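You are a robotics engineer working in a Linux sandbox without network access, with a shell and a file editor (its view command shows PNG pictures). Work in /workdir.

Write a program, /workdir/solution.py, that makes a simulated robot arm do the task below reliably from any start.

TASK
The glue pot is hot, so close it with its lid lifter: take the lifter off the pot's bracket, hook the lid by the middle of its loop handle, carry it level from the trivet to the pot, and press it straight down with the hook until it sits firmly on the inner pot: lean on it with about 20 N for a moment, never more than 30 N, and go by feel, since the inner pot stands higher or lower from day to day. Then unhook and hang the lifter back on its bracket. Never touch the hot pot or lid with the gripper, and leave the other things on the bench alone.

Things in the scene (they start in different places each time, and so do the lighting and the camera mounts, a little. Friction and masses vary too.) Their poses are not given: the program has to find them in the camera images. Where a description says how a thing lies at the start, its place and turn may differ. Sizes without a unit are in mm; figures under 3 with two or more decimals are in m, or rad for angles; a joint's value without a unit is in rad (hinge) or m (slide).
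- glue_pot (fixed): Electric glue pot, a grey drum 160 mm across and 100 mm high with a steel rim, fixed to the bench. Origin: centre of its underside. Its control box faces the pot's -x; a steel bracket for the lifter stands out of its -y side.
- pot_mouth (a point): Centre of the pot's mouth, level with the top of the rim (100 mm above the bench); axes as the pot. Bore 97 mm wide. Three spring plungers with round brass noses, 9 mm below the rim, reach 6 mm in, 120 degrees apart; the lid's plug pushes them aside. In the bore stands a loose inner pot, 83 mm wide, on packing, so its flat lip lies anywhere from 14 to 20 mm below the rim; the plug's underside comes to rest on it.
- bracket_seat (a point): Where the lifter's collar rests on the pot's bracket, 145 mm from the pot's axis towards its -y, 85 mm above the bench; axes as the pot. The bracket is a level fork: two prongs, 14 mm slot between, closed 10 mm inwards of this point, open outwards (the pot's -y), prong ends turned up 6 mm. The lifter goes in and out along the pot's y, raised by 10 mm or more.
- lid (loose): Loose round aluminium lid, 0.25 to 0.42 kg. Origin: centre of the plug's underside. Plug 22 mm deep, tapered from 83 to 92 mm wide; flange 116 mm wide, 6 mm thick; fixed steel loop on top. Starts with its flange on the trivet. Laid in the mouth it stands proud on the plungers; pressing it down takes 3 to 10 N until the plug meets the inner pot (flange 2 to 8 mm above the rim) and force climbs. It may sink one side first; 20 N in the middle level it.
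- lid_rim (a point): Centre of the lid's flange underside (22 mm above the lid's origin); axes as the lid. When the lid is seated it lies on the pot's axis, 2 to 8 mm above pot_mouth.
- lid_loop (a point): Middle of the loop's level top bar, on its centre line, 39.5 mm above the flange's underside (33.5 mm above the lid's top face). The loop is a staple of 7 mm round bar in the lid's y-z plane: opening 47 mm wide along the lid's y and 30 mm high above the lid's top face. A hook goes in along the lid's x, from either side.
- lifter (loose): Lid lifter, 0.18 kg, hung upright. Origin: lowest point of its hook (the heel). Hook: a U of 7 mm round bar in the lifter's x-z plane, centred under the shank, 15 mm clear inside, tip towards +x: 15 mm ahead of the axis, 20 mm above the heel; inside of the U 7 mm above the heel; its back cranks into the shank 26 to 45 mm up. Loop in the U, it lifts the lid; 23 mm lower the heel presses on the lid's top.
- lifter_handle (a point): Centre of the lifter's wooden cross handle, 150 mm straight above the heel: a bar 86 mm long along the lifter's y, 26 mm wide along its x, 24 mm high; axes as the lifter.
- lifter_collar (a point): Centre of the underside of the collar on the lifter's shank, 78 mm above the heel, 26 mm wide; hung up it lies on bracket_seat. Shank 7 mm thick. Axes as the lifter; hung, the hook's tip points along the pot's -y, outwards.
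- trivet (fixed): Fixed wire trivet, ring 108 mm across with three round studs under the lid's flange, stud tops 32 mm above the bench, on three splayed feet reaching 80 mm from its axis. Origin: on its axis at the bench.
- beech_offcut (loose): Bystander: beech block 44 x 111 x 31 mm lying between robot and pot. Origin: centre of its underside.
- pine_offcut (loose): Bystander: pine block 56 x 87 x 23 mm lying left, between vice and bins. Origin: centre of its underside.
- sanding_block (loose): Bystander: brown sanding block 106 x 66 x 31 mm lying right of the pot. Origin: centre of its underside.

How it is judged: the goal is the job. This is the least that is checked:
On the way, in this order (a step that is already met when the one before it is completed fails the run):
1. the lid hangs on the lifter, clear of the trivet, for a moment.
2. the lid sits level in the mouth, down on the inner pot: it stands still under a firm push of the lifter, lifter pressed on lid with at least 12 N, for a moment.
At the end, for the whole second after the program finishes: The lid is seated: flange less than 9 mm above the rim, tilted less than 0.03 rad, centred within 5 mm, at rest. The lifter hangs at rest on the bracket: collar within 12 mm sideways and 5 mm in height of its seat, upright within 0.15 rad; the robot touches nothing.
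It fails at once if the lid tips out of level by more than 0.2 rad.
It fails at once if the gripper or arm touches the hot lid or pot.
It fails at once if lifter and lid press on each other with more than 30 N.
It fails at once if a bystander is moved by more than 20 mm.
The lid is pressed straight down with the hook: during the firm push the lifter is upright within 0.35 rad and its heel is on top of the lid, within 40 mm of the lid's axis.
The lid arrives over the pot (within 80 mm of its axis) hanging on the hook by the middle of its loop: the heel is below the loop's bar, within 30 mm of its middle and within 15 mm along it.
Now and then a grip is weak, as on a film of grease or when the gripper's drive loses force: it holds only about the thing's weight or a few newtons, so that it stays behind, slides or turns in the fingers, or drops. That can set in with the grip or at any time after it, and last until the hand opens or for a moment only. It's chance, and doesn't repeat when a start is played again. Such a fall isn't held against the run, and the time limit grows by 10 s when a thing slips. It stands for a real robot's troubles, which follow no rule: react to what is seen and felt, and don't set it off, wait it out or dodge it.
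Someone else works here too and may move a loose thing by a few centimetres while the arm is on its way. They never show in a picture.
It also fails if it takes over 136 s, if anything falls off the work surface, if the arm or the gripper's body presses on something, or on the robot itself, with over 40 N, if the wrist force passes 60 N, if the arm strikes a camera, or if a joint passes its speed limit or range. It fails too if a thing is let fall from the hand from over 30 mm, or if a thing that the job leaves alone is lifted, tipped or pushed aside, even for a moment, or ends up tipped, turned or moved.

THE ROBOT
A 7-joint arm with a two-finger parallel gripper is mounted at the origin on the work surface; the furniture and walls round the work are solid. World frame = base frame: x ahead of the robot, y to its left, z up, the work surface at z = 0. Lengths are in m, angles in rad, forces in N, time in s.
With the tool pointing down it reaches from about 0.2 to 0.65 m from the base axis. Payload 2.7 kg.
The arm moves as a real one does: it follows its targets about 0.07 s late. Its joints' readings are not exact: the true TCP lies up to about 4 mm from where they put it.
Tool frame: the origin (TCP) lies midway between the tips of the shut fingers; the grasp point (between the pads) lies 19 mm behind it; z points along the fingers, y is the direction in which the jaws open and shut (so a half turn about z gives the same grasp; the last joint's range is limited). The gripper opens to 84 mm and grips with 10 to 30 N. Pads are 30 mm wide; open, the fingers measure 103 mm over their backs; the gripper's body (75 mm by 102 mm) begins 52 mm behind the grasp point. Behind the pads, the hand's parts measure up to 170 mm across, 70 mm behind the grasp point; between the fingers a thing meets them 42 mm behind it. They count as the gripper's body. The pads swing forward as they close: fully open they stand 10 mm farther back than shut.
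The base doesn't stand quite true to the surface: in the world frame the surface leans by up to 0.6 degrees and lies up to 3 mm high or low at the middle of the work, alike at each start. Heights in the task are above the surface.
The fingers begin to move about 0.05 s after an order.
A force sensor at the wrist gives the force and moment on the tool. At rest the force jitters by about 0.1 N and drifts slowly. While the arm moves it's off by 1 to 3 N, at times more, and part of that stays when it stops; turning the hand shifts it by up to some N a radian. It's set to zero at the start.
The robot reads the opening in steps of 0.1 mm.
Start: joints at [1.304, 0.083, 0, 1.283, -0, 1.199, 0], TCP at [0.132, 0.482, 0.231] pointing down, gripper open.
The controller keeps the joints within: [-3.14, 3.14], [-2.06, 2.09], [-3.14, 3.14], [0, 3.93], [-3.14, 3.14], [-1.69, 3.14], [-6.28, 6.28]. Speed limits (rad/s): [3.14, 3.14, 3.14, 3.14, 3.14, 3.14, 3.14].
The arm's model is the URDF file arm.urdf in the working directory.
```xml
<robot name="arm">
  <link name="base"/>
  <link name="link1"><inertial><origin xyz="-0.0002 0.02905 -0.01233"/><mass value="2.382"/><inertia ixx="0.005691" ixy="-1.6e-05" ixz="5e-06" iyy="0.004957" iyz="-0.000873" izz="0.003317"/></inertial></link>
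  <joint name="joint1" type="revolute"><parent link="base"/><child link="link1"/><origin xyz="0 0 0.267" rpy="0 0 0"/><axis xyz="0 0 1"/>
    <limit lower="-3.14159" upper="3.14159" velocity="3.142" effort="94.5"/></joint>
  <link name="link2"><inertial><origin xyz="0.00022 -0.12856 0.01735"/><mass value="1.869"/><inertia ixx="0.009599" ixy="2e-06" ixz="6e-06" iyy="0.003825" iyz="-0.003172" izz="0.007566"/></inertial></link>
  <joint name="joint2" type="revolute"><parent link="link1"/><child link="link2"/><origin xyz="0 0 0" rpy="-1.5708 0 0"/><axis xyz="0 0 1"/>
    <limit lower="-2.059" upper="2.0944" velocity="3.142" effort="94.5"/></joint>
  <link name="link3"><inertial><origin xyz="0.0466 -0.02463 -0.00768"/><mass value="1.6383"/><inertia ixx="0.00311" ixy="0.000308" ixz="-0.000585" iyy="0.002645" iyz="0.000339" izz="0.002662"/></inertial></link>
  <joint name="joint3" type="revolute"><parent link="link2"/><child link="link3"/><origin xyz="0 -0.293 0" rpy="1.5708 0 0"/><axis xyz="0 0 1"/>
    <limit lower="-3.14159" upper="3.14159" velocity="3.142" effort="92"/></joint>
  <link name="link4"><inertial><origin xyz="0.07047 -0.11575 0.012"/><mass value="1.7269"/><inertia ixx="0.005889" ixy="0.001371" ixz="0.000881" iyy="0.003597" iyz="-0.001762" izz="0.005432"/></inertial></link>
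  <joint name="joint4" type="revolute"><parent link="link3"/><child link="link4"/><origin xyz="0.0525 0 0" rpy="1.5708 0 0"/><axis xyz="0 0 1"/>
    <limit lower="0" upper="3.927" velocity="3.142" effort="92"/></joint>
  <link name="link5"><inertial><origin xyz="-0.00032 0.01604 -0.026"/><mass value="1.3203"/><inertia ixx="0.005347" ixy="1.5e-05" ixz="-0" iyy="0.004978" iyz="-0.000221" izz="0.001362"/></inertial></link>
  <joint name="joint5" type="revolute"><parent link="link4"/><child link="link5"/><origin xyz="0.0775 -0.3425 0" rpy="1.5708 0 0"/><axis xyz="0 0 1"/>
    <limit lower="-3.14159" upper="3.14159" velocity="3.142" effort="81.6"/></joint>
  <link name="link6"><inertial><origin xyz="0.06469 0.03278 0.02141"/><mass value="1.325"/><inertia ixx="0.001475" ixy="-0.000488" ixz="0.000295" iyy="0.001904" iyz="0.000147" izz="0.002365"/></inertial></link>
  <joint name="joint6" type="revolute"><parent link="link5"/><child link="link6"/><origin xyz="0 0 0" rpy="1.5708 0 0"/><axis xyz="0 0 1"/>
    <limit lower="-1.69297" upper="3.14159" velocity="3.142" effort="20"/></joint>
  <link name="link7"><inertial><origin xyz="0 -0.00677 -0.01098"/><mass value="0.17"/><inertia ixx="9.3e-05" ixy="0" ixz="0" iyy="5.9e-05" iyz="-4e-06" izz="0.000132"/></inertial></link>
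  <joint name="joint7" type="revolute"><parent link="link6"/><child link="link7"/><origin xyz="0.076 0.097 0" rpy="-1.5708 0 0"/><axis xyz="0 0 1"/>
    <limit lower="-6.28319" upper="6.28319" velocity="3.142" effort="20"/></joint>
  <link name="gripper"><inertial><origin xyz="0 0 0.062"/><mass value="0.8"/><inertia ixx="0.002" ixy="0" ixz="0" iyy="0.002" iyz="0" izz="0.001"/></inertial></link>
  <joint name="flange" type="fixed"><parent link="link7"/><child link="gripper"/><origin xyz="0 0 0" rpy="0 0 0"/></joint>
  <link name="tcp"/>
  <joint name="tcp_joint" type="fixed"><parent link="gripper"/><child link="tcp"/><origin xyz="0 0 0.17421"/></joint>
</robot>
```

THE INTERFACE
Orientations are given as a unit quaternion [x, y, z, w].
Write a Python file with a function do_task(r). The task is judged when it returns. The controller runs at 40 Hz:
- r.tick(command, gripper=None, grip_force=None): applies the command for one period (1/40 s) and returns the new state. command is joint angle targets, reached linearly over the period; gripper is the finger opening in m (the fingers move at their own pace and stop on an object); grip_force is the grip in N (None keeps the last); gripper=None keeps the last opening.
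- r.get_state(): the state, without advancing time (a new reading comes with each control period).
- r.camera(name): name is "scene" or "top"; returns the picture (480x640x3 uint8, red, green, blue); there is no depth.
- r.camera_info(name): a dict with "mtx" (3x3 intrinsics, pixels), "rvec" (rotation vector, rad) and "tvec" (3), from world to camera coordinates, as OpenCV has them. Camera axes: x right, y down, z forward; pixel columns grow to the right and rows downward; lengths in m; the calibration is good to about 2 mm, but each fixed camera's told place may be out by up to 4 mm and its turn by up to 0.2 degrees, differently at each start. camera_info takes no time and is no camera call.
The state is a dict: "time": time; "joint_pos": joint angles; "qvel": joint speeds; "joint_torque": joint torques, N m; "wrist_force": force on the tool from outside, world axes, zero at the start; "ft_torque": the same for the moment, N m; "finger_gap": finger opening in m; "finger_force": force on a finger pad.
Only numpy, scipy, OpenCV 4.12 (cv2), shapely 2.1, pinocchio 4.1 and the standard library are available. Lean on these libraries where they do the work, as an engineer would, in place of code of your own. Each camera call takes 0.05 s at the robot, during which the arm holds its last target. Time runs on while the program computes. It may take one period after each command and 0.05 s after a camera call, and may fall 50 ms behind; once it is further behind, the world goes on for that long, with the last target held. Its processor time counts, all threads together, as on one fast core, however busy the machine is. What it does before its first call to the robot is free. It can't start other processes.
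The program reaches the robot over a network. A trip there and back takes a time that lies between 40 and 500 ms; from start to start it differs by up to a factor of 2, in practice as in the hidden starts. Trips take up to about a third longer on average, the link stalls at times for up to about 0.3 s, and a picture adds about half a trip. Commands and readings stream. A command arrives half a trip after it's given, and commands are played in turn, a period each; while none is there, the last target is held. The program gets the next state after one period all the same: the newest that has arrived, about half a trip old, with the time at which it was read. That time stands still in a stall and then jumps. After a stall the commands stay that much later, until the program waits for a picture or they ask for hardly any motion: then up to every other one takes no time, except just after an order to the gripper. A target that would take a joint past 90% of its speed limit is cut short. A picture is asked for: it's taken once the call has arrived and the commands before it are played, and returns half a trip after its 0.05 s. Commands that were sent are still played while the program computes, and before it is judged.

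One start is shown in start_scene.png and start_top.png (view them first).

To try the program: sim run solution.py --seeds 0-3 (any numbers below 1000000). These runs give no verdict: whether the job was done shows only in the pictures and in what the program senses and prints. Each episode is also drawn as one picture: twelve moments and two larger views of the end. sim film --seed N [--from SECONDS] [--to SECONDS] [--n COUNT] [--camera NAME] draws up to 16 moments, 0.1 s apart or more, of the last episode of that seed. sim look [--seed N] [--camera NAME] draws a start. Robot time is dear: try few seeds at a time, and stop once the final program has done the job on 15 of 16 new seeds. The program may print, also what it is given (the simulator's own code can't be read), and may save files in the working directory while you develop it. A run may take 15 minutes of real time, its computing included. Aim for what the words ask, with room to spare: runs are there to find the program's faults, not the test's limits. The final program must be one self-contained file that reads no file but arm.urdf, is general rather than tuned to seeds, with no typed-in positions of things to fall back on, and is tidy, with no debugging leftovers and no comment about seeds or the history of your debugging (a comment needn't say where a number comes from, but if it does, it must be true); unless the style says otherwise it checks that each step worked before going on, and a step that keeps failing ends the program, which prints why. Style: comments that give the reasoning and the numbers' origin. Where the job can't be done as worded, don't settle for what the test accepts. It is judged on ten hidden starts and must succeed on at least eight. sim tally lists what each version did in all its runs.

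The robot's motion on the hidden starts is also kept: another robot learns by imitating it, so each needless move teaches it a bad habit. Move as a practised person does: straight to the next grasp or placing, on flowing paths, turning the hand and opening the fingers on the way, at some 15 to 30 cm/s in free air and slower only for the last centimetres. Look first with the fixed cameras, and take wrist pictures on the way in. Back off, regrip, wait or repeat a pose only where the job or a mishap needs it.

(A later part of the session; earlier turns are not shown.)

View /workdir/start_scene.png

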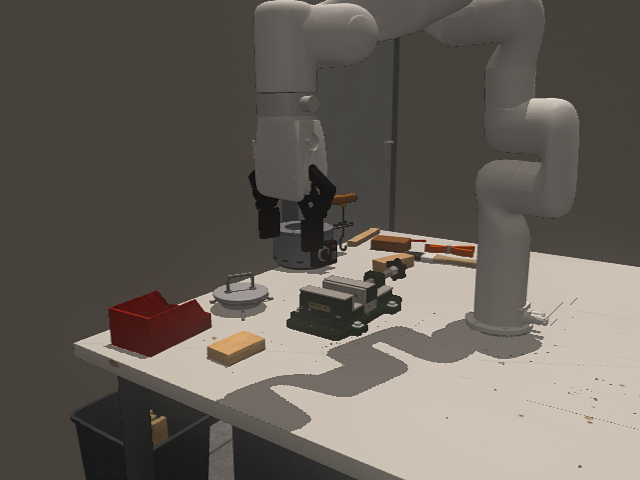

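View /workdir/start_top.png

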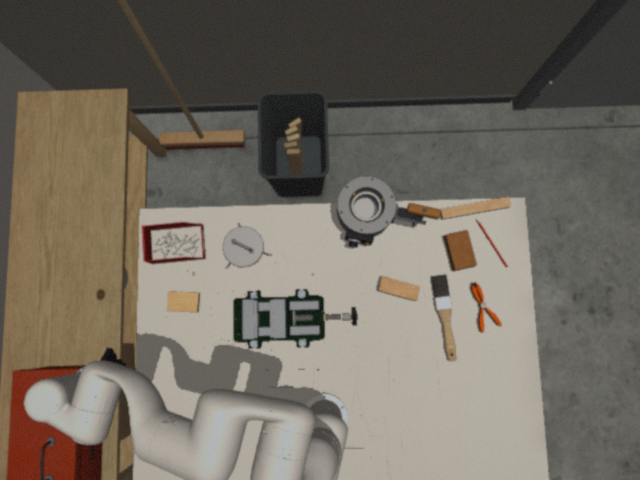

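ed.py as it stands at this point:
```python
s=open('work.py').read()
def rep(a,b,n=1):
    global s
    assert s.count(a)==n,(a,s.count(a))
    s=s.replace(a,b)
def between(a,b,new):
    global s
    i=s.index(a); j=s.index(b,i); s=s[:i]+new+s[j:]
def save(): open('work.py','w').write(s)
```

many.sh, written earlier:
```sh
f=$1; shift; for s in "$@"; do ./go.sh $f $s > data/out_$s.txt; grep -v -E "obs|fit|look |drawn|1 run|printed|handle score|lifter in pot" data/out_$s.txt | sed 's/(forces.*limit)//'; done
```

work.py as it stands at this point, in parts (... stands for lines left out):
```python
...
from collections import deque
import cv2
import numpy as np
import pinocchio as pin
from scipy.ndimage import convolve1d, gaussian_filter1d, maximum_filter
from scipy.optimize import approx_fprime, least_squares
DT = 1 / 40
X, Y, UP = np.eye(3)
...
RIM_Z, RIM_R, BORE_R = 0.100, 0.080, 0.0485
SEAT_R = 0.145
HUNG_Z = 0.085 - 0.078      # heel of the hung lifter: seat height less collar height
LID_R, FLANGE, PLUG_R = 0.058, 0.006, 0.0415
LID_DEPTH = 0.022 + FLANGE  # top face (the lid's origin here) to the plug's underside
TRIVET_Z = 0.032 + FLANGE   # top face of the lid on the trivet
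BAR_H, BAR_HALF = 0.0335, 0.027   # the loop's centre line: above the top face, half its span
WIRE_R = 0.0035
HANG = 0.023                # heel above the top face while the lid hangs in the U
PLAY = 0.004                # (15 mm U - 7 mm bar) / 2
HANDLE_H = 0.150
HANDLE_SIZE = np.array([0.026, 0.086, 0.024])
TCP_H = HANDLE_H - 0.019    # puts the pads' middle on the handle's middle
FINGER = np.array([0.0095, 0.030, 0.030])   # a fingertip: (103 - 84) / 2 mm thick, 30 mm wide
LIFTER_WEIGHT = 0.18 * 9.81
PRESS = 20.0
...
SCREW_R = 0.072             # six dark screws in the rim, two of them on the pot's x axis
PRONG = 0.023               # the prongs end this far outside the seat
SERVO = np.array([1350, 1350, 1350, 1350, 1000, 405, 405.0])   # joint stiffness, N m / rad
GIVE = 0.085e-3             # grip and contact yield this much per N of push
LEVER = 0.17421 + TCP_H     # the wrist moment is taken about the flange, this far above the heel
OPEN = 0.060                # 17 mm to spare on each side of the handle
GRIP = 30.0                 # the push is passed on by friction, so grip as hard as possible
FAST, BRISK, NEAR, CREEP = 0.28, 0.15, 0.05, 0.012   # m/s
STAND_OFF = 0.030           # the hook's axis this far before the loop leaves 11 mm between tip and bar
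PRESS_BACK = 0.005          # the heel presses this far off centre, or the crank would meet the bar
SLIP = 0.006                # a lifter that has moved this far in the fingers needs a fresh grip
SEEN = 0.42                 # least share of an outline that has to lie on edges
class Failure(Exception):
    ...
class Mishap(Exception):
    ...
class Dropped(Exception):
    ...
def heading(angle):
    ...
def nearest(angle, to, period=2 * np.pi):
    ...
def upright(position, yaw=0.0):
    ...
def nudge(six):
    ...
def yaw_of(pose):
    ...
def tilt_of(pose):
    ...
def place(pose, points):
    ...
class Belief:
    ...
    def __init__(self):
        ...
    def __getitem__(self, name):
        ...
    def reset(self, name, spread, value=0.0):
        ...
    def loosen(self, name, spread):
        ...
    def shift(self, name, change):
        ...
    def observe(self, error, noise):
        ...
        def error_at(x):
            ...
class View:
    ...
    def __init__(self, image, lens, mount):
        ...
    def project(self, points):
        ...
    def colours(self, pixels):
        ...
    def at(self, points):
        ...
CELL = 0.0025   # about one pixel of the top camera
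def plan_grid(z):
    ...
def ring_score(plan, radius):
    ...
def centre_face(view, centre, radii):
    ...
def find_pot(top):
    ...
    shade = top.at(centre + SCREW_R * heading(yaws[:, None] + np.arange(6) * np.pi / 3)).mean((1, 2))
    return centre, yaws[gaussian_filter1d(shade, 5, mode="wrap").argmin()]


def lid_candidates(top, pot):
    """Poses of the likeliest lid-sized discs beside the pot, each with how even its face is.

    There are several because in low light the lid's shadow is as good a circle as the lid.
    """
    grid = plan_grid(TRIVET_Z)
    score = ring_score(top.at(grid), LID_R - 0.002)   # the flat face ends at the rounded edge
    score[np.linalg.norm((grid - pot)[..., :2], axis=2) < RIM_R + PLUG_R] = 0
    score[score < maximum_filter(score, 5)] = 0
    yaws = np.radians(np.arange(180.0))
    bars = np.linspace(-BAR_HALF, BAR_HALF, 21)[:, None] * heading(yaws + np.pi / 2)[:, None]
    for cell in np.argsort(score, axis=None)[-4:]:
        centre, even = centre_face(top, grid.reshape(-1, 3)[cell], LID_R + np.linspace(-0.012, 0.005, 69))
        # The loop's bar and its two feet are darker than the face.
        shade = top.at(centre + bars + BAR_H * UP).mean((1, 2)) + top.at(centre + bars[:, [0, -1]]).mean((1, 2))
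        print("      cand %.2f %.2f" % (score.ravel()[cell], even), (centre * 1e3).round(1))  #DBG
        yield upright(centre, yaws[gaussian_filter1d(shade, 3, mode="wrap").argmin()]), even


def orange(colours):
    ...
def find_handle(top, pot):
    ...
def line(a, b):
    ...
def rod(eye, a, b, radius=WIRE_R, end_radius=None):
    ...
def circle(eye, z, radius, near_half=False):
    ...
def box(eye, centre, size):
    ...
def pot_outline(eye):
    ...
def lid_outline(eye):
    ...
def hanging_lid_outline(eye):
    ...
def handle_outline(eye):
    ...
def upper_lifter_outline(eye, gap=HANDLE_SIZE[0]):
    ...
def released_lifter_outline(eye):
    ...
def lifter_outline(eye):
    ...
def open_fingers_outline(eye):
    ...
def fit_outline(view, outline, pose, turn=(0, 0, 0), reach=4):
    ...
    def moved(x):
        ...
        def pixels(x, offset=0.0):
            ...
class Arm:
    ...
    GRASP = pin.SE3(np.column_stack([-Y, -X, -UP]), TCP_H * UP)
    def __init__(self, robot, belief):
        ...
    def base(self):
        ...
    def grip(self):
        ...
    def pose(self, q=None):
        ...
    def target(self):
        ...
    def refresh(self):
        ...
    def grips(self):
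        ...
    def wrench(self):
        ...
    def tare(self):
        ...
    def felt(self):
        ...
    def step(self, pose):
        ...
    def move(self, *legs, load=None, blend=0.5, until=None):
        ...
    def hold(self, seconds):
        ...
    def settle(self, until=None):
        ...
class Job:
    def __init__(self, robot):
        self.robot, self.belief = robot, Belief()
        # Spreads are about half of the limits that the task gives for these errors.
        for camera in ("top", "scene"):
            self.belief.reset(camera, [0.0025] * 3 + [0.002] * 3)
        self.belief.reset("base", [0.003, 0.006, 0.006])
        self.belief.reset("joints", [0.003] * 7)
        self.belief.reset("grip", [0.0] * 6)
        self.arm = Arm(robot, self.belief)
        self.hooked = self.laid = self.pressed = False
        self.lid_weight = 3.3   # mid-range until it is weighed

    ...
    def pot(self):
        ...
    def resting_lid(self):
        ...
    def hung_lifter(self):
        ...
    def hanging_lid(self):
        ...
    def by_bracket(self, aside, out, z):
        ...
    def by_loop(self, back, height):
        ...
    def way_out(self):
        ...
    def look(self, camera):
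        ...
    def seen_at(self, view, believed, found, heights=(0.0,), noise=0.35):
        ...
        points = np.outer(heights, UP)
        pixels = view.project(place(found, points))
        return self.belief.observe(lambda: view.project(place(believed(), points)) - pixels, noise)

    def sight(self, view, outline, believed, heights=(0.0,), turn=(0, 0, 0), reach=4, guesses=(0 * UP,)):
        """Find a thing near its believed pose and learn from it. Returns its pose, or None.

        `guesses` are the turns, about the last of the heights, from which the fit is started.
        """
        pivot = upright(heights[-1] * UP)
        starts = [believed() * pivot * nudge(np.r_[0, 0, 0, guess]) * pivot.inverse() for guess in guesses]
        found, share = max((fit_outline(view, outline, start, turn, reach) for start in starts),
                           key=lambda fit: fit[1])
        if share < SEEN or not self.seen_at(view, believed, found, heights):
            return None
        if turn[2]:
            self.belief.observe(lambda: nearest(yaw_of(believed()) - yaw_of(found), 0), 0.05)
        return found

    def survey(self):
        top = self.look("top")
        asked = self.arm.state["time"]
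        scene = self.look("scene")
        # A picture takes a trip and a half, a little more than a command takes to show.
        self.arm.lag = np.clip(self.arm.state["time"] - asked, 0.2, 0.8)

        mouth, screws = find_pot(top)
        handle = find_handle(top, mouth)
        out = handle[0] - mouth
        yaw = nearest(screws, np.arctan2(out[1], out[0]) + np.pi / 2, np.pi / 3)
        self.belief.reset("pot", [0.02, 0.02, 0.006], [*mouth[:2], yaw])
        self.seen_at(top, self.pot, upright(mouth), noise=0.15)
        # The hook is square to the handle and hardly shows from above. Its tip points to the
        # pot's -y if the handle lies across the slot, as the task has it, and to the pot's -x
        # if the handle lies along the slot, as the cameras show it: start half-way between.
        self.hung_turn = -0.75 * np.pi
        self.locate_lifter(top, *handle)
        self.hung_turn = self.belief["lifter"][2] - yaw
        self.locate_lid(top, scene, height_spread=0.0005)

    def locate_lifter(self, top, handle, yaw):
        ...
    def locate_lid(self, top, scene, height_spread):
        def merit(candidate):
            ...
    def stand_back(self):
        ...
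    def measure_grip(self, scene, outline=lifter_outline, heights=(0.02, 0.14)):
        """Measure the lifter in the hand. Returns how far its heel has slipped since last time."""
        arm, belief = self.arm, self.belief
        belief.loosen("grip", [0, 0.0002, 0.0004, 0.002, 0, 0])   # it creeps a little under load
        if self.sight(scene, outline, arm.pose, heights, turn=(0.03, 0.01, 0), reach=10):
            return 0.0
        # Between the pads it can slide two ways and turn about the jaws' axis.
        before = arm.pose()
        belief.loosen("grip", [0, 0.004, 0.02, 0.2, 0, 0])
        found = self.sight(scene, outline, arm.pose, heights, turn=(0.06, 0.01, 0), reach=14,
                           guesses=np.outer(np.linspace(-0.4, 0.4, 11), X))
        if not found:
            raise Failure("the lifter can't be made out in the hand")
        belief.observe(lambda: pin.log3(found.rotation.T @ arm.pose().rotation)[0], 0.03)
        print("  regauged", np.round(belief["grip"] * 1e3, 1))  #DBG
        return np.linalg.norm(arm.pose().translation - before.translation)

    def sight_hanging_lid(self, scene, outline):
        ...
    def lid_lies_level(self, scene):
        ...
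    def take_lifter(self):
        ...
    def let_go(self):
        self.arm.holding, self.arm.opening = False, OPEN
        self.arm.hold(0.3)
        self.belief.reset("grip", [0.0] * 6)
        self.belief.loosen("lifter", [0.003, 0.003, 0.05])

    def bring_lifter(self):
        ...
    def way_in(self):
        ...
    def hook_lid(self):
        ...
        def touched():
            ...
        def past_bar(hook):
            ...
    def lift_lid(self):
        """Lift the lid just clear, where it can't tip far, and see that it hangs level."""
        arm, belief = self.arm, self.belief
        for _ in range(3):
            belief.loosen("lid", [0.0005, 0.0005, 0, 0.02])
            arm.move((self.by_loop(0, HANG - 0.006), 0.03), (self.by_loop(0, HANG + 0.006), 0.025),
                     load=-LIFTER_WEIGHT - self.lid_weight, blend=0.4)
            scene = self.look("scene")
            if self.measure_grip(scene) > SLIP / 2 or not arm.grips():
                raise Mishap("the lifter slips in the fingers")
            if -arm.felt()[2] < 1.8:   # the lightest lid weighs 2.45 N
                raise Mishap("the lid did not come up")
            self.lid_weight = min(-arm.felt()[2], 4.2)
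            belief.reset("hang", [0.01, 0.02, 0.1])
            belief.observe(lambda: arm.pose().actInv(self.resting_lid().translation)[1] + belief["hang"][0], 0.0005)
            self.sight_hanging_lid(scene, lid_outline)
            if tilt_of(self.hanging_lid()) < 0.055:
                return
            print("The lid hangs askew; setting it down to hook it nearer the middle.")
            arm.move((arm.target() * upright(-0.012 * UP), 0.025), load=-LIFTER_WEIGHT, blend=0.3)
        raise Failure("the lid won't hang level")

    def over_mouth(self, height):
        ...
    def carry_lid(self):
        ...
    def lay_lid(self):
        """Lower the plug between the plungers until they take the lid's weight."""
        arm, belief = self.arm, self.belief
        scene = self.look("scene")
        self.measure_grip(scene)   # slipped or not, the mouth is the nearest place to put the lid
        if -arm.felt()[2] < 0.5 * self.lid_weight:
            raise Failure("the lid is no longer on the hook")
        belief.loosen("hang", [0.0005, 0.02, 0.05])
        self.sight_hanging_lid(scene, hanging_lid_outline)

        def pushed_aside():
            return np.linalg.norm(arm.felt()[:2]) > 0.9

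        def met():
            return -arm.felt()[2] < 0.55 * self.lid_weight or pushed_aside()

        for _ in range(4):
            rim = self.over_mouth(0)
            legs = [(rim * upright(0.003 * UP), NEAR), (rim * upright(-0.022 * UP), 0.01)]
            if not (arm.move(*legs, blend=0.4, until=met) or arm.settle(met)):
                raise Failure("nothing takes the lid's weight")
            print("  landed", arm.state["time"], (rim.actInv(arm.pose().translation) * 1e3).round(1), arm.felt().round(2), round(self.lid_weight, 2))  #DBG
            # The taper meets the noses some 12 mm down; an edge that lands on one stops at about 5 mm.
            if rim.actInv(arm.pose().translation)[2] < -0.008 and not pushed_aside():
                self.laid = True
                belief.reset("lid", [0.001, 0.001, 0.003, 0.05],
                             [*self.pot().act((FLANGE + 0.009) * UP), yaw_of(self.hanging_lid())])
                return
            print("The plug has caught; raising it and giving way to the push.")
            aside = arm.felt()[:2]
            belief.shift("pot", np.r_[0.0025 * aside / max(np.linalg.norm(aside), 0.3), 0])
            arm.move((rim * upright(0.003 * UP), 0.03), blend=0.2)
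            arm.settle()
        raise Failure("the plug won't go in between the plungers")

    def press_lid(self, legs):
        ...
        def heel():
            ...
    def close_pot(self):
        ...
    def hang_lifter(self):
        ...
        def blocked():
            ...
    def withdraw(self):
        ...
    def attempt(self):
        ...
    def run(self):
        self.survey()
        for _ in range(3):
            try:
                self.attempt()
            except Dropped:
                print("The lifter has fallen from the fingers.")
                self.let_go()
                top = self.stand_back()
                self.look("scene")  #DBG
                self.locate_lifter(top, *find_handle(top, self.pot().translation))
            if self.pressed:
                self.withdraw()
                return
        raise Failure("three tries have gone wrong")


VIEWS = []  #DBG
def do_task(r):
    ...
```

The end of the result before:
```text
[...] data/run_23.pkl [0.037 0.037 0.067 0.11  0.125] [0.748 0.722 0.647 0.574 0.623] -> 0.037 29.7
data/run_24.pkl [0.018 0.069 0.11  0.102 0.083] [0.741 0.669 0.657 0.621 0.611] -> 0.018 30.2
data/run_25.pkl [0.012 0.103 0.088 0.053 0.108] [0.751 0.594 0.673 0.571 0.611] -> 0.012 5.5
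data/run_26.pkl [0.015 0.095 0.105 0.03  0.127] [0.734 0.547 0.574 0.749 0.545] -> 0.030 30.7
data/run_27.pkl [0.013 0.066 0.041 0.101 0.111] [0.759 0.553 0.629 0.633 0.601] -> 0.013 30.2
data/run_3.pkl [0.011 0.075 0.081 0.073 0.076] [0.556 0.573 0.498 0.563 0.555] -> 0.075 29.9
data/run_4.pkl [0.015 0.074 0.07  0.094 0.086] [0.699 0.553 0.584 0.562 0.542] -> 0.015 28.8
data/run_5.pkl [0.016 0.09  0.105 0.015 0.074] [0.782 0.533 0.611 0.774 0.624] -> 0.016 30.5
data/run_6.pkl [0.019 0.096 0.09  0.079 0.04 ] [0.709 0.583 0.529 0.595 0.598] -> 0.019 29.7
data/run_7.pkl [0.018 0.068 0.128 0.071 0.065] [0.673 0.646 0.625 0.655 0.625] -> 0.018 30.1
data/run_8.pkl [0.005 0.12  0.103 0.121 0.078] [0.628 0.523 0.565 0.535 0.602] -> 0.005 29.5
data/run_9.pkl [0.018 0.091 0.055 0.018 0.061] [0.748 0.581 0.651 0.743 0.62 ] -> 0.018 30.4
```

```bash
cd /workdir; python3 - <<'E'
import pickle,numpy as np
log=pickle.load(open("data/run_25.pkl","rb"))[0]
ff=np.array([l[2]['finger_force'] for l in log]); i=np.where(ff>25)[0]; j=[k for k in range(i[0],i[-1]) if ff[k]<25]
for l in log[j[0]-2:j[-1]+4:max(1,len(j)//15)]: s=l[2];print(round(s['time'],2),s['wrist_force'].round(1),round(s['finger_gap']*1e3,1),round(s['finger_force'],1))
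E
grep -A2 "look" data/out_25.txt | grep -v "^--" | tail -22; grep -n "tilt_of(found)" work.py
```

```text
6.31 [ 1.6 -0.4 -0.6] 25.4 29.7
6.34 [ 1. -0. -0.] 25.4 29.8
6.37 [ 1.5 -0.3 -0.7] 25.8 12.3
6.38 [ 1.2 -0.3 -0.5] 25.9 7.7
6.41 [ 1.  -0.2 -0.2] 25.9 6.7
6.43 [ 0.9 -0.3  0.1] 25.9 5.9
6.46 [ 0.8 -0.3 -0.2] 25.9 5.5
6.48 [ 0.5 -0.6 -0.1] 25.9 5.5
6.52 [ 0.8 -0.7 -0.5] 25.9 5.5
6.54 [ 0.8 -0.6 -0.9] 26.0 5.5
6.57 [ 0.8 -0.5 -0.9] 26.0 5.5
6.59 [ 1.  -0.7 -1.4] 26.0 5.5
6.61 [ 1.4 -1.1 -2.3] 25.2 39.6
6.64 [ 1.1 -1.3 -2.6] 25.2 39.6
6.67 [ 1.  -1.1 -2.3] 25.2 39.6
          obs [-0.3  0.2] 0.5 sig
      look scene 7.13 [ 498.9 -218.6   22.3] [ 0.55 -0.18 -1.66] 39.7
        fit upper_lifter_outline q 0.71 [-1.6 -0.4 -2.   0.   0.   0. ]
          obs [-0.6 -0.8] 1.4 sig
      look scene 11.25 [601.7 130.   87.8] [ 0.07  0.03 -1.53] 39.8
        fit lifter_outline q 0.75 [ 0.   0.6 -1.6 -4.4  1.7  0. ]
          obs [ 0.1 -0.7 -0.1 -0.7] 1.1 sig
      look scene 14.82 [570.1 131.9  67.1] [ 0.    0.04 -3.14] 39.3
        fit lifter_outline q 0.67 [-0.4 -0.5  0.3 -0.8  1.8  0. ]
          obs [-0.3  0.1 -0.4  0.1] 1.0 sig
      look scene 18.51 [549.4 -82.2 167.1] [-0.05  0.06 -3.03] 39.3
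        fit lifter_outline q 0.67 [ 0.7  0.5  0.1 11.8  9.3  0. ]
          obs [ 0.3  0.   0.4 -0. ] 1.0 sig
      look scene 24.09 [554.3 -82.3 113.4] [ 1.15 -0.17 19.08] 42.9
      pressed 19.1 gap 9.0 slip 0.0 [ 1.2 -0.2 19.1]
          obs [-0.] 0.0 sig
      look scene 28.38 [ 488.2 -256.1   32.9] [-0.03 -0.   -0.1 ] 39.8
        fit upper_lifter_outline q 0.72 [-1.3 -0.7 -0.3  9.7 -7.2  0. ]
          obs [-0.2 -0.1  0.1 -0.1] 0.6 sig
      look scene 32.53 [ 501.8 -218.2   77.9] [-0.06  0.02  1.85] 0.0
        fit released_lifter_outline q 0.73 [ 0.2 -0.2  0.8  0.   0.   0. ]
          obs [0.  0.3] 0.7 sig
683:        print("  level?", found and round(tilt_of(found), 3), np.round(self.pot().actInv(self.resting_lid().translation) * 1e3 - 6 * UP, 1))  #DBG
684:        return found is not None and tilt_of(found) < 0.065
```

```bash
cd /workdir; python3 - <<'E'
from ed import *
rep('''        found, share = max((fit_outline(view, outline, start, turn, reach) for start in starts),
                           key=lambda fit: fit[1])
''','''        fits = [fit_outline(view, outline, start, turn, reach) for start in starts]
        found, share = max(fits, key=lambda fit: fit[1] + 0.06 * (fit is fits[0]))
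''')
rep('''from which the fit is started.
''','''from which the fit is started.
        The first is kept unless another fits clearly better.
''')
rep("np.outer(np.linspace(-0.4, 0.4, 11), X)","np.outer(sorted(np.linspace(-0.4, 0.4, 11), key=abs), X)")
rep('''        if -arm.felt()[2] < 0.5 * self.lid_weight:
            raise Failure("the lid is no longer on the hook")
''','''        self.lid_weight = -arm.felt()[2]
        if self.lid_weight < 1.2:
            raise Failure("the lid is no longer on the hook")
''')
rep("if -arm.felt()[2] < 1.8:","if -arm.felt()[2] < 1.6:")
rep('''        # Spreads are about half of the limits that the task gives for these errors.''','''        # The spreads follow the limits that the task gives for these errors.''')
rep("in low light the lid's","in slanting light the lid's")
rep('''        # pot's -y if the handle lies across the slot, as the task has it, and to the pot's -x
''','''        # pot's -y if the handle lies across the slot, as the task has it, and to the pot's -x
''')
rep('''        self.arm.holding, self.arm.opening = False, OPEN
''','''        self.arm.holding, self.arm.opening, self.arm.load = False, OPEN, 0.0
''')
rep('''                print("The lifter has fallen from the fingers.")
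''','''                # The job goes on only if the bracket caught it: lying flat, or against the hot
                # lid or pot, it can't be taken with the grip from above that the job needs.
                print("The lifter has fallen from the fingers.")
''')
save()
E
grep -v "#DBG" work.py > solution.py; awk 'length>120{print FILENAME": "FNR}' solution.py; wc -l solution.py; sed -n '/^class Arm/,$p' solution.py
```

```bash
cd /workdir; bash many.sh work.py 20 106 111 | grep -v -E "base|Lid pressed"; cat data/out_{20,106,111}.txt | awk '/fit/{k=$2; if(!(k in m)||$4<m[k])m[k]=$4} END{for(k in m)print k,m[k]}'; grep -h obs data/out_{20,106,111}.txt | awk '$(NF-1)>3'
```

```text
996 solution.py
class Arm:
    """Smooth moves of the lifter's frame, and what is felt during them."""

    # The hand comes from above and its jaws shut along the lifter's x.
    GRASP = pin.SE3(np.column_stack([-Y, -X, -UP]), TCP_H * UP)

    def __init__(self, robot, belief):
        self.model = pin.buildModelFromUrdf("arm.urdf")
        self.data, self.tcp = self.model.createData(), self.model.getFrameId("tcp")
        self.robot, self.belief = robot, belief
        self.state = robot.get_state()
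        self.recent = deque([self.state], maxlen=4)
        self.q = np.array(self.state["joint_pos"])   # what the joints are meant to read
        self.load = 0.0                              # upward force expected on the tool
        self.opening, self.holding = OPEN, False
        self.home = self.target()
        self.compliance = 0.0                        # the servos' vertical give, m / N
        self.lag = 0.5                               # from a command to its reading
        self.tare()

    def base(self):
        height, lean_x, lean_y = self.belief["base"]
        return nudge(np.array([0, 0, height, lean_x, lean_y, 0]))

    def grip(self):
        """The held lifter in the TCP's frame: it shifts and turns about the handle."""
        return self.GRASP * upright(HANDLE_H * UP) * nudge(self.belief["grip"]) * upright(-HANDLE_H * UP)

    def pose(self, q=None):
        """The lifter's frame at the joint readings q, by default the newest."""
        q = self.state["joint_pos"] if q is None else q
        pin.framesForwardKinematics(self.model, self.data, q + self.belief["joints"])
        return self.base() * self.data.oMf[self.tcp] * self.grip()

    def target(self):
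        return self.pose(self.q)

    def refresh(self):
        self.state = self.robot.get_state()
        self.recent.extend([self.state] * self.recent.maxlen)

    def grips(self):
        return abs(self.state["finger_gap"] - HANDLE_SIZE[0]) < 0.003 and self.state["finger_force"] > GRIP / 2

    def wrench(self):
        return np.mean([np.r_[s["wrist_force"], s["ft_torque"]] for s in self.recent], axis=0)

    def tare(self):
        """Zero the readings; meant for an arm at rest that touches nothing."""
        self.zero = self.wrench()

    def felt(self):
        """Force on the hook since the last tare.

        The level part comes from the moment, which stays clean while the arm moves.
        """
        mx, my, _ = self.state["ft_torque"] - self.zero[3:]
        return np.array([-my / LEVER, mx / LEVER, self.wrench()[2] - self.zero[2]])

    def step(self, pose):
        """One period towards pose, with the servos' sag under the expected load added back."""
        goal = self.base().inverse() * pose * self.grip().inverse()
        q = self.q + self.belief["joints"]
        for _ in range(2):
            jac = pin.computeFrameJacobian(self.model, self.data, q, self.tcp, pin.LOCAL_WORLD_ALIGNED)
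            now = pin.updateFramePlacement(self.model, self.data, self.tcp)
            error = np.r_[goal.translation - now.translation, pin.log3(goal.rotation @ now.rotation.T)]
            elbow_up = -0.05 * q[2] * np.eye(7)[2]
            q = q + elbow_up + jac.T @ np.linalg.solve(jac @ jac.T + 1e-4 * np.eye(6), error - jac @ elbow_up)
        self.q = q - self.belief["joints"]
        self.compliance = np.sum(jac[2] ** 2 / SERVO)
        self.state = self.robot.tick(self.q - jac[2] * self.load / SERVO, self.opening, GRIP)
        self.recent.append(self.state)
        if self.holding and self.state["finger_gap"] < 0.018:
            self.holding = False
            raise Dropped
        if np.linalg.norm(self.wrench()[:3]) > 35:
            raise Failure("the arm has run into something")

    def move(self, *legs, load=None, blend=0.5, until=None):
        """Flow through legs of (pose, speed), changing over to `load` on the last one.

        The straight legs are averaged over `blend` seconds, which rounds the corners and eases
        the start and the stop. Returns True, at once, if until() comes true.
        """
        start = self.target()
        knots, times = [np.r_[start.translation, 0, 0, 0, self.load]], [0.0]
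        for pose, speed in legs:
            knots.append(np.r_[pose.translation, pin.log3(pose.rotation @ start.rotation.T), self.load])
            change = knots[-1] - knots[-2]
            # The hand turns at 1 rad/s at most.
            times.append(times[-1] + max(np.linalg.norm(change[:3]) / speed, np.linalg.norm(change[3:6]), DT))
        if load is not None:
            knots[-1][6] = load
        clock = np.arange(DT - blend / 2, times[-1] + blend / 2 + DT, DT)
        path = np.column_stack([np.interp(clock, times, column) for column in np.transpose(knots)])
        window = np.hanning(2 * round(blend / DT / 2) + 1)
        for row in convolve1d(path, window / window.sum(), axis=0, mode="nearest"):
            self.load = row[6]
            self.step(pin.SE3(pin.exp3(row[3:6]) @ start.rotation, row[:3]))
            if until and until():
                return True
        return False

    def hold(self, seconds):
        pose = self.target()
        for _ in range(round(seconds / DT)):
            self.step(pose)

    def settle(self, until=None):
        """Hold until the readings have caught up with the commands, or until() comes true."""
        pose, due = self.target(), self.state["time"] + self.lag
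        while self.state["time"] < due + (0.5 if max(abs(self.state["qvel"])) > 0.01 else 0.0):
            self.step(pose)
            if until and until():
                return True
        return False


# ---------------------------------------------------------------- the job

class Job:
    def __init__(self, robot):
        self.robot, self.belief = robot, Belief()
        # The spreads follow the limits that the task gives for these errors.
        for camera in ("top", "scene"):
            self.belief.reset(camera, [0.0025] * 3 + [0.002] * 3)
        self.belief.reset("base", [0.003, 0.006, 0.006])
        self.belief.reset("joints", [0.003] * 7)
        self.belief.reset("grip", [0.0] * 6)
        self.arm = Arm(robot, self.belief)
        self.hooked = self.laid = self.pressed = False
        self.lid_weight = 3.3   # mid-range until it is weighed

    # Where things are believed to be.

    def pot(self):
        x, y, yaw = self.belief["pot"]
        return upright((x, y, RIM_Z), yaw)

    def resting_lid(self):
        return upright(self.belief["lid"][:3], self.belief["lid"][3])

    def hung_lifter(self):
        x, y, yaw = self.belief["lifter"]
        return upright((x, y, HUNG_Z), yaw)

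    def hanging_lid(self):
        """The lid leans on the hook until its centre of mass, some 40 mm lower, is under it."""
        off_middle, roll, yaw = self.belief["hang"]
        hook = self.arm.pose()
        bar = upright(hook.act(3 * WIRE_R * UP), yaw_of(hook) + yaw)
        lean = nudge(np.array([0, 0, 0, off_middle / 0.040, roll, 0]))
        return bar * lean * upright((0, -off_middle, -BAR_H))

    def by_bracket(self, aside, out, z):
        """The lifter, turned as it was found, at an offset from the seat with its heel at height z."""
        return self.pot() * upright((aside, -SEAT_R - out, z - RIM_Z), self.hung_turn)

    def by_loop(self, back, height):
        """The lifter facing the resting lid's loop, from the side that needs the lesser turn."""
        lid = self.resting_lid()
        yaw = nearest(yaw_of(lid), yaw_of(self.arm.target()), np.pi)
        return upright(lid.translation, yaw) * upright((-back, 0, height))

    def way_out(self):
        """The lifter at the slot's mouth, just outside it, and above the height of the rim.

        The collar passes well over the prongs' ends and the crank under them; outside, the heel
        is higher than the 31 mm blocks on the bench. The climb leans towards the robot, since
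        the bracket may be near the end of its reach.
        """
        return (self.by_bracket(0, PRONG - 0.005, HUNG_Z + 0.018),
                self.by_bracket(0, PRONG + 0.016, HUNG_Z + 0.026),
                self.by_bracket(-0.04, PRONG + 0.018, RIM_Z + 0.02))

    # Looking.

    def look(self, camera):
        """A picture with the arm at rest. It waits for the commands, so the readings are fresh too."""
        info = self.robot.camera_info(camera)
        told = nudge(np.r_[np.ravel(info["tvec"]), np.ravel(info["rvec"])]).inverse()
        view = View(self.robot.camera(camera), np.asarray(info["mtx"]),
                    lambda: self.arm.base() * told * nudge(self.belief[camera]))
        self.arm.refresh()
        return view

    def seen_at(self, view, believed, found, heights=(0.0,), noise=0.35):
        """Tell the filter in which pixels points on a thing's axis were found."""
        points = np.outer(heights, UP)
        pixels = view.project(place(found, points))
        return self.belief.observe(lambda: view.project(place(believed(), points)) - pixels, noise)

    def sight(self, view, outline, believed, heights=(0.0,), turn=(0, 0, 0), reach=4, guesses=(0 * UP,)):
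        """Find a thing near its believed pose and learn from it. Returns its pose, or None.

        `guesses` are the turns, about the last of the heights, from which the fit is started.
        The first is kept unless another fits clearly better.
        """
        pivot = upright(heights[-1] * UP)
        starts = [believed() * pivot * nudge(np.r_[0, 0, 0, guess]) * pivot.inverse() for guess in guesses]
        fits = [fit_outline(view, outline, start, turn, reach) for start in starts]
        found, share = max(fits, key=lambda fit: fit[1] + 0.06 * (fit is fits[0]))
        if share < SEEN or not self.seen_at(view, believed, found, heights):
            return None
        if turn[2]:
            self.belief.observe(lambda: nearest(yaw_of(believed()) - yaw_of(found), 0), 0.05)
        return found

    def survey(self):
        top = self.look("top")
        asked = self.arm.state["time"]
        scene = self.look("scene")
        # A picture takes a trip and a half, a little more than a command takes to show.
        self.arm.lag = np.clip(self.arm.state["time"] - asked, 0.2, 0.8)

        mouth, screws = find_pot(top)
        handle = find_handle(top, mouth)
        out = handle[0] - mouth
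        yaw = nearest(screws, np.arctan2(out[1], out[0]) + np.pi / 2, np.pi / 3)
        self.belief.reset("pot", [0.02, 0.02, 0.006], [*mouth[:2], yaw])
        self.seen_at(top, self.pot, upright(mouth), noise=0.15)
        # The hook is square to the handle and hardly shows from above. Its tip points to the
        # pot's -y if the handle lies across the slot, as the task has it, and to the pot's -x
        # if the handle lies along the slot, as the cameras show it: start half-way between.
        self.hung_turn = -0.75 * np.pi
        self.locate_lifter(top, *handle)
        self.hung_turn = self.belief["lifter"][2] - yaw
        self.locate_lid(top, scene, height_spread=0.0005)

    def locate_lifter(self, top, handle, yaw):
        yaw = nearest(yaw, self.belief["pot"][2] + self.hung_turn, np.pi)
        self.belief.reset("lifter", [0.02, 0.02, 0.5], [*handle[:2], yaw])
        # In red less green, the bracket and the shadows next to the handle vanish.
        wood = View(2 * (top.image[..., [0, 0, 0]] - top.image[..., [1, 1, 1]]), top.lens, top.mount)
        if not self.sight(wood, handle_outline, self.hung_lifter, [HANDLE_H], turn=(0, 0, 0.1), reach=2):
            raise Failure("the lifter's handle can't be made out")

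    def locate_lid(self, top, scene, height_spread):
        def merit(candidate):
            pose, even = candidate
            return even + fit_outline(scene, lid_outline, pose, (0, 0, 0.1), reach=8)[1]

        lid, even = max(lid_candidates(top, self.pot().translation), key=merit)
        if even < 0.1:
            raise Failure("the lid is not to be seen")
        self.belief.reset("lid", [0.02, 0.02, height_spread, 0.1], [*lid.translation, yaw_of(lid)])
        self.seen_at(top, self.resting_lid, lid, noise=0.22 / even)   # shadows on the face blur its centre
        if not self.sight(scene, lid_outline, self.resting_lid, turn=(0, 0, 0.1), reach=8,
                          guesses=np.outer([0, -0.1, 0.1], UP)):
            raise Failure("the two cameras disagree about the lid")

    def stand_back(self):
        """After a mishap, take the arm out of the top camera's way and look."""
        here = self.arm.target()
        self.arm.move((upright((*here.translation[:2], RIM_Z + 0.02), yaw_of(here)), BRISK),
                      (self.arm.home * upright(0.08 * UP), FAST))
        return self.look("top")

    def measure_grip(self, scene, outline=lifter_outline, heights=(0.02, 0.14)):
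        """Measure the lifter in the hand. Returns how far its heel has slipped since last time."""
        arm, belief = self.arm, self.belief
        belief.loosen("grip", [0, 0.0002, 0.0004, 0.002, 0, 0])   # it creeps a little under load
        if self.sight(scene, outline, arm.pose, heights, turn=(0.03, 0.01, 0), reach=10):
            return 0.0
        # Between the pads it can slide two ways and turn about the jaws' axis.
        before = arm.pose()
        belief.loosen("grip", [0, 0.004, 0.02, 0.2, 0, 0])
        found = self.sight(scene, outline, arm.pose, heights, turn=(0.06, 0.01, 0), reach=14,
                           guesses=np.outer(sorted(np.linspace(-0.4, 0.4, 11), key=abs), X))
        if not found:
            raise Failure("the lifter can't be made out in the hand")
        belief.observe(lambda: pin.log3(found.rotation.T @ arm.pose().rotation)[0], 0.03)
        return np.linalg.norm(arm.pose().translation - before.translation)

    def sight_hanging_lid(self, scene, outline):
        found = self.sight(scene, outline, self.hanging_lid, turn=(0.06, 0.06, 0.05),
                           guesses=np.outer([0, -0.1, 0.1], X))
        if found:
            self.belief.observe(lambda: (self.hanging_lid().rotation - found.rotation)[:2, 2], 0.02)

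    def lid_lies_level(self, scene):
        """Whether the lid in the mouth looks level; one that rides on a plunger leans 0.1 rad or more."""
        found = self.sight(scene, lid_outline, self.resting_lid, turn=(0.06, 0.06, 0.05), reach=3,
                           guesses=0.1 * np.array([0 * X, X, -X, Y, -Y]))
        return found is not None and tilt_of(found) < 0.065

    # The steps.

    def take_lifter(self):
        """Grip the handle and lift the collar off its seat."""
        arm, belief = self.arm, self.belief
        for _ in range(4):
            hung = self.hung_lifter()
            if np.linalg.norm(arm.target().translation - hung.translation) > 0.03:
                arm.move((hung * upright(0.075 * UP), FAST), (hung * upright(0.02 * UP), BRISK), (hung, NEAR),
                         blend=0.6)
            scene = self.look("scene")
            self.sight(scene, pot_outline, self.pot)
< truncated lines 301-318 >
...grip", [0.0003, 0.01, 0.01, 0.015, 0.004, 0.004])
            belief.observe(lambda: arm.target().actInv(self.hung_lifter().act(HANDLE_H * UP))[1:] - [0, HANDLE_H],
                           0.0008)
            seat = arm.target()
            arm.move((seat * upright(0.015 * UP), NEAR), load=-LIFTER_WEIGHT, blend=0.3)
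            scene = self.look("scene")
            if (arm.grips() and arm.felt()[2] < -0.5 * LIFTER_WEIGHT
                    and self.sight(scene, upper_lifter_outline, arm.pose, [0.14], reach=7)):
                arm.holding = True
                rub = arm.felt() @ self.pot().rotation[:, 0]
                if abs(rub) > 0.3:   # the 7 mm shank lies against one side of the 14 mm slot
                    belief.observe(lambda: self.pot().actInv(arm.pose().act(0.06 * UP))[0] + np.copysign(0.0035, rub),
                                   0.001)
                    belief.loosen("grip", [0, 0, 0.001, 0.03, 0, 0])   # wedged, it may have been gripped aslant
                return
            print("The lifter did not come up properly; gripping again.")
            arm.move((seat, NEAR), load=0.0, blend=0.3)
            self.let_go()
        raise Failure("the lifter can't be taken off its bracket")

    def let_go(self):
        self.arm.holding, self.arm.opening, self.arm.load = False, OPEN, 0.0
        self.arm.hold(0.3)
        self.belief.reset("grip", [0.0] * 6)
        self.belief.loosen("lifter", [0.003, 0.003, 0.05])

    def bring_lifter(self):
        """Out of the slot and over the pot to just above the lid, where hook and loop are seen together."""
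        arm = self.arm
        slot, outside, above = self.way_out()
        out = -SEAT_R - self.pot().actInv(arm.target().translation)[1]
        centred = self.by_bracket(0, out + 0.003, HUNG_Z + 0.016)
        legs = [(centred, NEAR), (slot, NEAR), (outside, NEAR), (above, BRISK)]
        for _ in range(3):
            hover = self.by_loop(STAND_OFF, 0.050)
            back = (legs[-1][0] if legs else arm.target()).translation - hover.translation
            crest = hover.translation + 0.05 * back / np.linalg.norm(back)
            crest[2] = max(RIM_Z + 0.025, hover.translation[2])
            arm.move(*legs, (upright(crest, yaw_of(hover)), FAST), (hover, BRISK))
            scene = self.look("scene")
            if self.measure_grip(scene) > SLIP or not arm.grips():
                raise Mishap("the lifter slips in the fingers")
            if self.sight(scene, lid_outline, self.resting_lid, turn=(0, 0, 0.05)) or self.laid:
                arm.tare()
                return
            print("The lid is not where it was; looking again.")
            self.locate_lid(self.stand_back(), self.look("scene"), height_spread=0.008)
            legs = []
        raise Failure("the lid is never where it was seen")

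    def way_in(self):
        """Legs down to the lid and under the bar: heel and tip each have 5 mm to spare."""
        self.hooked = True
        return [(self.by_loop(STAND_OFF, 0.018), 0.1), (self.by_loop(STAND_OFF - 0.002, 0.005), NEAR),
                (self.by_loop(PRESS_BACK, 0.005), NEAR)]

    def hook_lid(self):
        """Slide in until the hook's back meets the bar: the scene camera may not see this distance."""
        arm, belief = self.arm, self.belief
        forward = self.by_loop(0, 0).rotation[:, 0]

        def touched():
            return arm.felt() @ forward < -0.25   # it takes about 0.7 N to slide the lid

        def past_bar(hook):
            return (hook.act(0.028 * UP) - self.resting_lid().translation) @ forward - PLAY

        legs = [*self.way_in(), (self.by_loop(0.001, 0.005), NEAR)]
        for beyond in (0.002, 0.005, 0.008):
            legs.append((self.by_loop(-PLAY - beyond, 0.005), CREEP))
            if arm.move(*legs, blend=0.4, until=touched) or arm.settle(touched):
                if not belief.observe(lambda: past_bar(arm.pose()), 0.0008):
                    break
                # The commands that are under way push the lid on a little.
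                belief.shift("lid", np.r_[past_bar(arm.target()) * forward, 0])
                return
            legs = []
        belief.loosen("lid", [0.004, 0.004, 0.001, 0.1])
        raise Mishap("the hook did not meet the loop where it should")

    def lift_lid(self):
        """Lift the lid just clear, where it can't tip far, and see that it hangs level."""
        arm, belief = self.arm, self.belief
        for _ in range(3):
            belief.loosen("lid", [0.0005, 0.0005, 0, 0.02])
            arm.move((self.by_loop(0, HANG - 0.006), 0.03), (self.by_loop(0, HANG + 0.006), 0.025),
                     load=-LIFTER_WEIGHT - self.lid_weight, blend=0.4)
            scene = self.look("scene")
            if self.measure_grip(scene) > SLIP / 2 or not arm.grips():
                raise Mishap("the lifter slips in the fingers")
            if -arm.felt()[2] < 1.6:   # the lightest lid weighs 2.45 N
                raise Mishap("the lid did not come up")
            self.lid_weight = min(-arm.felt()[2], 4.2)
            belief.reset("hang", [0.01, 0.02, 0.1])
            belief.observe(lambda: arm.pose().actInv(self.resting_lid().translation)[1] + belief["hang"][0], 0.0005)
            self.sight_hanging_lid(scene, lid_outline)
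            if tilt_of(self.hanging_lid()) < 0.055:
                return
            print("The lid hangs askew; setting it down to hook it nearer the middle.")
            arm.move((arm.target() * upright(-0.012 * UP), 0.025), load=-LIFTER_WEIGHT, blend=0.3)
        raise Failure("the lid won't hang level")

    def over_mouth(self, height):
        """The lifter's pose that brings the hanging plug's underside to this height over the rim."""
        hook, plug = self.arm.pose(), self.hanging_lid().act(-LID_DEPTH * UP)
        return upright(hook.translation + self.pot().act(height * UP) - plug, yaw_of(self.arm.target()))

    def carry_lid(self):
        here, over = self.arm.target(), self.over_mouth(0.016)
        crest = upright((*here.translation[:2], over.translation[2] + 0.004), yaw_of(here))
        # The lid swings at about 2 Hz; a blend of one second has nothing at that frequency.
        self.arm.move((crest, 0.13), (over, BRISK), load=-LIFTER_WEIGHT - self.lid_weight, blend=1.0)

    def lay_lid(self):
        """Lower the plug between the plungers until they take the lid's weight."""
        arm, belief = self.arm, self.belief
        scene = self.look("scene")
        self.measure_grip(scene)   # slipped or not, the mouth is the nearest place to put the lid
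        self.lid_weight = -arm.felt()[2]
        if self.lid_weight < 1.2:
            raise Failure("the lid is no longer on the hook")
        belief.loosen("hang", [0.0005, 0.02, 0.05])
        self.sight_hanging_lid(scene, hanging_lid_outline)

        def pushed_aside():
            return np.linalg.norm(arm.felt()[:2]) > 0.9

        def met():
            return -arm.felt()[2] < 0.55 * self.lid_weight or pushed_aside()

        for _ in range(4):
            rim = self.over_mouth(0)
            legs = [(rim * upright(0.003 * UP), NEAR), (rim * upright(-0.022 * UP), 0.01)]
            if not (arm.move(*legs, blend=0.4, until=met) or arm.settle(met)):
                raise Failure("nothing takes the lid's weight")
            # The taper meets the noses some 12 mm down; an edge that lands on one stops at about 5 mm.
            if rim.actInv(arm.pose().translation)[2] < -0.008 and not pushed_aside():
                self.laid = True
                belief.reset("lid", [0.001, 0.001, 0.003, 0.05],
                             [*self.pot().act((FLANGE + 0.009) * UP), yaw_of(self.hanging_lid())])
                return
            print("The plug has caught; raising it and giving way to the push.")
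            aside = arm.felt()[:2]
            belief.shift("pot", np.r_[0.0025 * aside / max(np.linalg.norm(aside), 0.3), 0])
            arm.move((rim * upright(0.003 * UP), 0.03), blend=0.2)
            arm.settle()
        raise Failure("the plug won't go in between the plungers")

    def press_lid(self, legs):
        """Lean on the lid with the heel, and check that it has gone home. `legs` lead to just above it."""
        arm, belief = self.arm, self.belief
        arm.move(*legs, load=-LIFTER_WEIGHT, blend=0.3)
        # Above this pose, the heel's height is the gap between flange and rim.
        spot = upright(self.pot().act(FLANGE * UP), yaw_of(arm.target())) * upright(-PRESS_BACK * X)

        def heel():
            return spot.actInv(arm.pose().translation)[2]

        # The arm is a spring. Each command lies as far below the height last read as the wanted
        # force needs, so the push can't overshoot however late the readings come.
        command, wanted = spot.actInv(arm.target().translation)[2] - arm.load * arm.compliance, 6.0
        firm, deadline = deque(maxlen=12), arm.state["time"] + 10
        while len(firm) < firm.maxlen or np.ptp(firm) > 0.0002:   # until it stands still under the full push
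            push = arm.felt()[2]
            # The slow last newtons make up for what the spring model misses; the sensor has the last word.
            wanted = min(wanted + (10 if wanted < PRESS - 1 else 2.5) * DT, PRESS + 2)
            if push < PRESS:
                command -= np.clip(command - heel() + (wanted - LIFTER_WEIGHT) * arm.compliance, 0, CREEP * DT)
            # Knowing the load, the arm also makes up for its sideways give, which keeps the push straight.
            coming = (heel() - command) / arm.compliance if push > 2 else -LIFTER_WEIGHT
            arm.load += 0.12 * (coming - arm.load)
            arm.step(spot * upright((command + arm.load * arm.compliance) * UP))
            if push > PRESS - 2:
                firm.append(heel())
            else:
                firm.clear()
            if heel() < -0.005 or arm.state["time"] > deadline:   # no lid sits this low
                break

        scene = self.look("scene")
        push = arm.felt()[2]
        slip = self.measure_grip(scene) if heel() < -0.001 or len(firm) < firm.maxlen else 0.0
        gap = heel() + GIVE * push
        belief.observe(lambda: belief["lid"][2] - RIM_Z - FLANGE - gap, 0.0015)
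        level = self.lid_lies_level(scene)
        arm.move((upright(GIVE * push * UP) * arm.pose(), 0.005), load=-LIFTER_WEIGHT, blend=0.3)
        if slip > SLIP or push < PRESS - 4:
            raise Mishap("the lifter slips in the fingers")
        self.pressed = level and gap < 0.0105   # 8 mm at most, and the measurement's error
        if self.pressed:
            print(f"Lid pressed home with {push:.0f} N; its flange is about {1000 * gap:.0f} mm above the rim.")

    def close_pot(self):
        self.bring_lifter()
        if self.laid:
            self.press_lid(self.way_in())
        else:
            self.hook_lid()
        for _ in range(3):
            if self.pressed:
                return
            if self.laid:
                print("The lid sits askew; lifting it to lay it again.")
            self.lift_lid()
            self.carry_lid()
            self.lay_lid()
            self.press_lid([(self.by_loop(PRESS_BACK, 0.013), 0.03), (self.by_loop(PRESS_BACK, 0.001), 0.03)])
        if not self.pressed:
            raise Failure("the lid won't seat")

    def hang_lifter(self):
        """Back the hook out of the loop and hang the lifter on its bracket."""
        arm = self.arm
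        _, outside, above = self.way_out()
        legs = []
        if self.hooked:
            legs = [(self.by_loop(PRESS_BACK, 0.005), 0.03), (self.by_loop(STAND_OFF, 0.005), NEAR)]
            self.hooked = False
        clear = self.by_loop(STAND_OFF, max(0.055, RIM_Z + 0.03 - self.belief["lid"][2]))
        arm.load = -LIFTER_WEIGHT
        arm.move(*legs, (clear, BRISK), (above * upright(0.02 * UP), FAST), (outside * upright(0.012 * UP), BRISK),
                 (outside, NEAR))

        def blocked():
            return np.linalg.norm(arm.felt()[:2]) > 3

        for _ in range(4):
            self.measure_grip(self.look("scene"), upper_lifter_outline, (0.085, 0.14))
            arm.tare()
            slot, outside, _ = self.way_out()
            seat = self.by_bracket(0, 0, HUNG_Z)
            if not (arm.move((outside, NEAR), (slot, 0.03), (seat * upright(0.014 * UP), NEAR), (seat, 0.03),
                             load=0.0, blend=0.4, until=blocked) or arm.settle(blocked)):
                break
            print("The shank has met the bracket; backing out and giving way to the push.")
            across = self.pot().rotation[:, 0]
            self.belief.shift("pot", np.copysign(0.003, arm.felt() @ across) * across)
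            arm.move((slot, NEAR), (outside, NEAR), load=-LIFTER_WEIGHT, blend=0.3)
        else:
            raise Failure("the lifter won't go into its bracket")

        # Let go only once the bracket carries the lifter.
        for _ in range(5):
            if arm.felt()[2] > 0.5 * LIFTER_WEIGHT:
                self.belief.reset("lifter", [0, 0, 0], [*seat.translation[:2], yaw_of(seat)])
                self.let_go()
                return
            arm.move((arm.target() * upright(-0.0015 * UP), CREEP), blend=0.2)
            arm.settle()
        raise Failure("the bracket does not take the lifter's weight")

    def withdraw(self):
        self.arm.move((self.arm.target() * upright(0.07 * UP), BRISK))
        scene = self.look("scene")
        if not self.sight(scene, released_lifter_outline, self.hung_lifter, [0.14]):
            raise Failure("the lifter is not seen on its bracket")
        if not self.lid_lies_level(scene):
            raise Failure("the lid is not seen level on the pot")
        print("The pot is closed and the lifter hangs on its bracket.")

    def attempt(self):
        self.take_lifter()
        try:
            self.close_pot()
        except Mishap as what:
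            # The bracket is the one place where the hand can open without the lifter toppling.
            print(f"Mishap: {what}; taking a fresh grip at the bracket.")
        self.hang_lifter()

    def run(self):
        self.survey()
        for _ in range(3):
            try:
                self.attempt()
            except Dropped:
                # The job goes on only if the bracket caught it: lying flat, or against the hot
                # lid or pot, it can't be taken with the grip from above that the job needs.
                print("The lifter has fallen from the fingers.")
                self.let_go()
                top = self.stand_back()
                self.locate_lifter(top, *find_handle(top, self.pot().translation))
            if self.pressed:
                self.withdraw()
                return
        raise Failure("three tries have gone wrong")


def do_task(r):
    cv2.setNumThreads(1)   # all threads' time is charged to the robot
    try:
        Job(r).run()
    except Failure as why:
        print(f"Stopped: {why}.")
```

```text
seed 20: ran (38.59 s, 0.39 s of it while the program computed)
  peaks : {'wrist_N': 19.15, 'joint_speed': 0.33}
          pot score 0.75
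          cand 0.34 0.18 [ 412.3 -404.5   38. ]
          cand 0.34 0.10 [489.3 376.1  38. ]
          cand 0.43 0.00 [500.  127.5  38. ]
          cand 0.57 0.52 [491.8  98.4  38. ]
      held in pot frame [  -0.5 -146.2  -77.7] [-0.  -0.5  0.5  0.1  0.  -0. ] [-0.02  0.   -2.23]
      touch 15.125 [0.25 0.17 0.16] -1.1
      hang [ 0.4  8.5 -2.4]
      hang [  0.4  28.9 -14.2]
      landed 23.75 [ -0.3   0.3 -12.3] [-0.06  0.08 -1.6 ] 3.26
      pressed 21.0 gap 6.0 slip 0.0 [ 0.6  0.1 21. ]
      level? 0.014 [-1.1 -0.   5.6]
      hung [-0.21  0.12  2.06]
      level? 0.032 [-0.7 -0.7  5.5]
    The pot is closed and the lifter hangs on its bracket.
seed 106: ran (35.27 s, 0.38 s of it while the program computed)
  peaks : {'wrist_N': 18.05, 'joint_speed': 0.44}
          pot score 0.68
          cand 0.32 0.41 [236.   43.7  38. ]
          cand 0.33 0.00 [482.5 450.   38. ]
          cand 0.34 0.00 [485.  437.5  38. ]
          cand 0.45 0.29 [568.6 198.   38. ]
      held in pot frame [   0.3 -144.7  -77.8] [-0.  -0.4  0.3  0.   0.  -0. ] [-0.05  0.13 -2.38]
      touch 13.7417 [ 0.39 -0.11 -0.07] -4.0
      hang [ -0.1  12.5 -54.1]
      hang [  0.2  18.6 -21.7]
      landed 22.1833 [ -0.3  -0.1 -12. ] [ 0.03  0.06 -1.47] 2.95
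      pressed 19.6 gap 8.4 slip 0.0 [ 0.2 -0.3 19.6]
      level? 0.018 [-0.6  0.1  7.5]
      hung [-0.41  0.21  2.97]
      level? 0.016 [-0.5  0.   7.2]
    The pot is closed and the lifter hangs on its bracket.
seed 111: ran (35.0 s, 0.38 s of it while the program computed)
  peaks : {'wrist_N': 18.76, 'joint_speed': 0.31}
          pot score 0.68
          cand 0.29 0.36 [301.6  43.9  38. ]
          cand 0.30 0.00 [487.5 440.   38. ]
          cand 0.38 0.41 [508.4 218.5  38. ]
          cand 0.53 0.43 [468.2 226.5  38. ]
      held in pot frame [  -0.  -143.1  -78. ] [-0.  -0.6 -0.  -0.2  0.   0. ] [-0.02  0.02 -2.12]
      touch 13.5 [ 0.22  0.26 -0.23] -3.0
      hang [  0.6  11.4 -36.2]
      hang [  0.7  14.3 -91.5]
      landed 21.7333 [ -0.2   0.2 -11.4] [-0.25 -0.06 -1.78] 3.61
      pressed 20.0 gap 4.9 slip 0.0 [-0.2 -0.1 20. ]
      level? 0.003 [1.6 1.3 5. ]
      hung [-0.37  0.14  2.74]
      level? 0.018 [1.4 1.3 4.8]
    The pot is closed and the lifter hangs on its bracket.
hanging_lid_outline 0.47
lifter_outline 0.70
lid_outline 0.23
open_fingers_outline 0.65
released_lifter_outline 0.63
upper_lifter_outline 0.71
handle_outline 0.80
pot_outline 0.54
```

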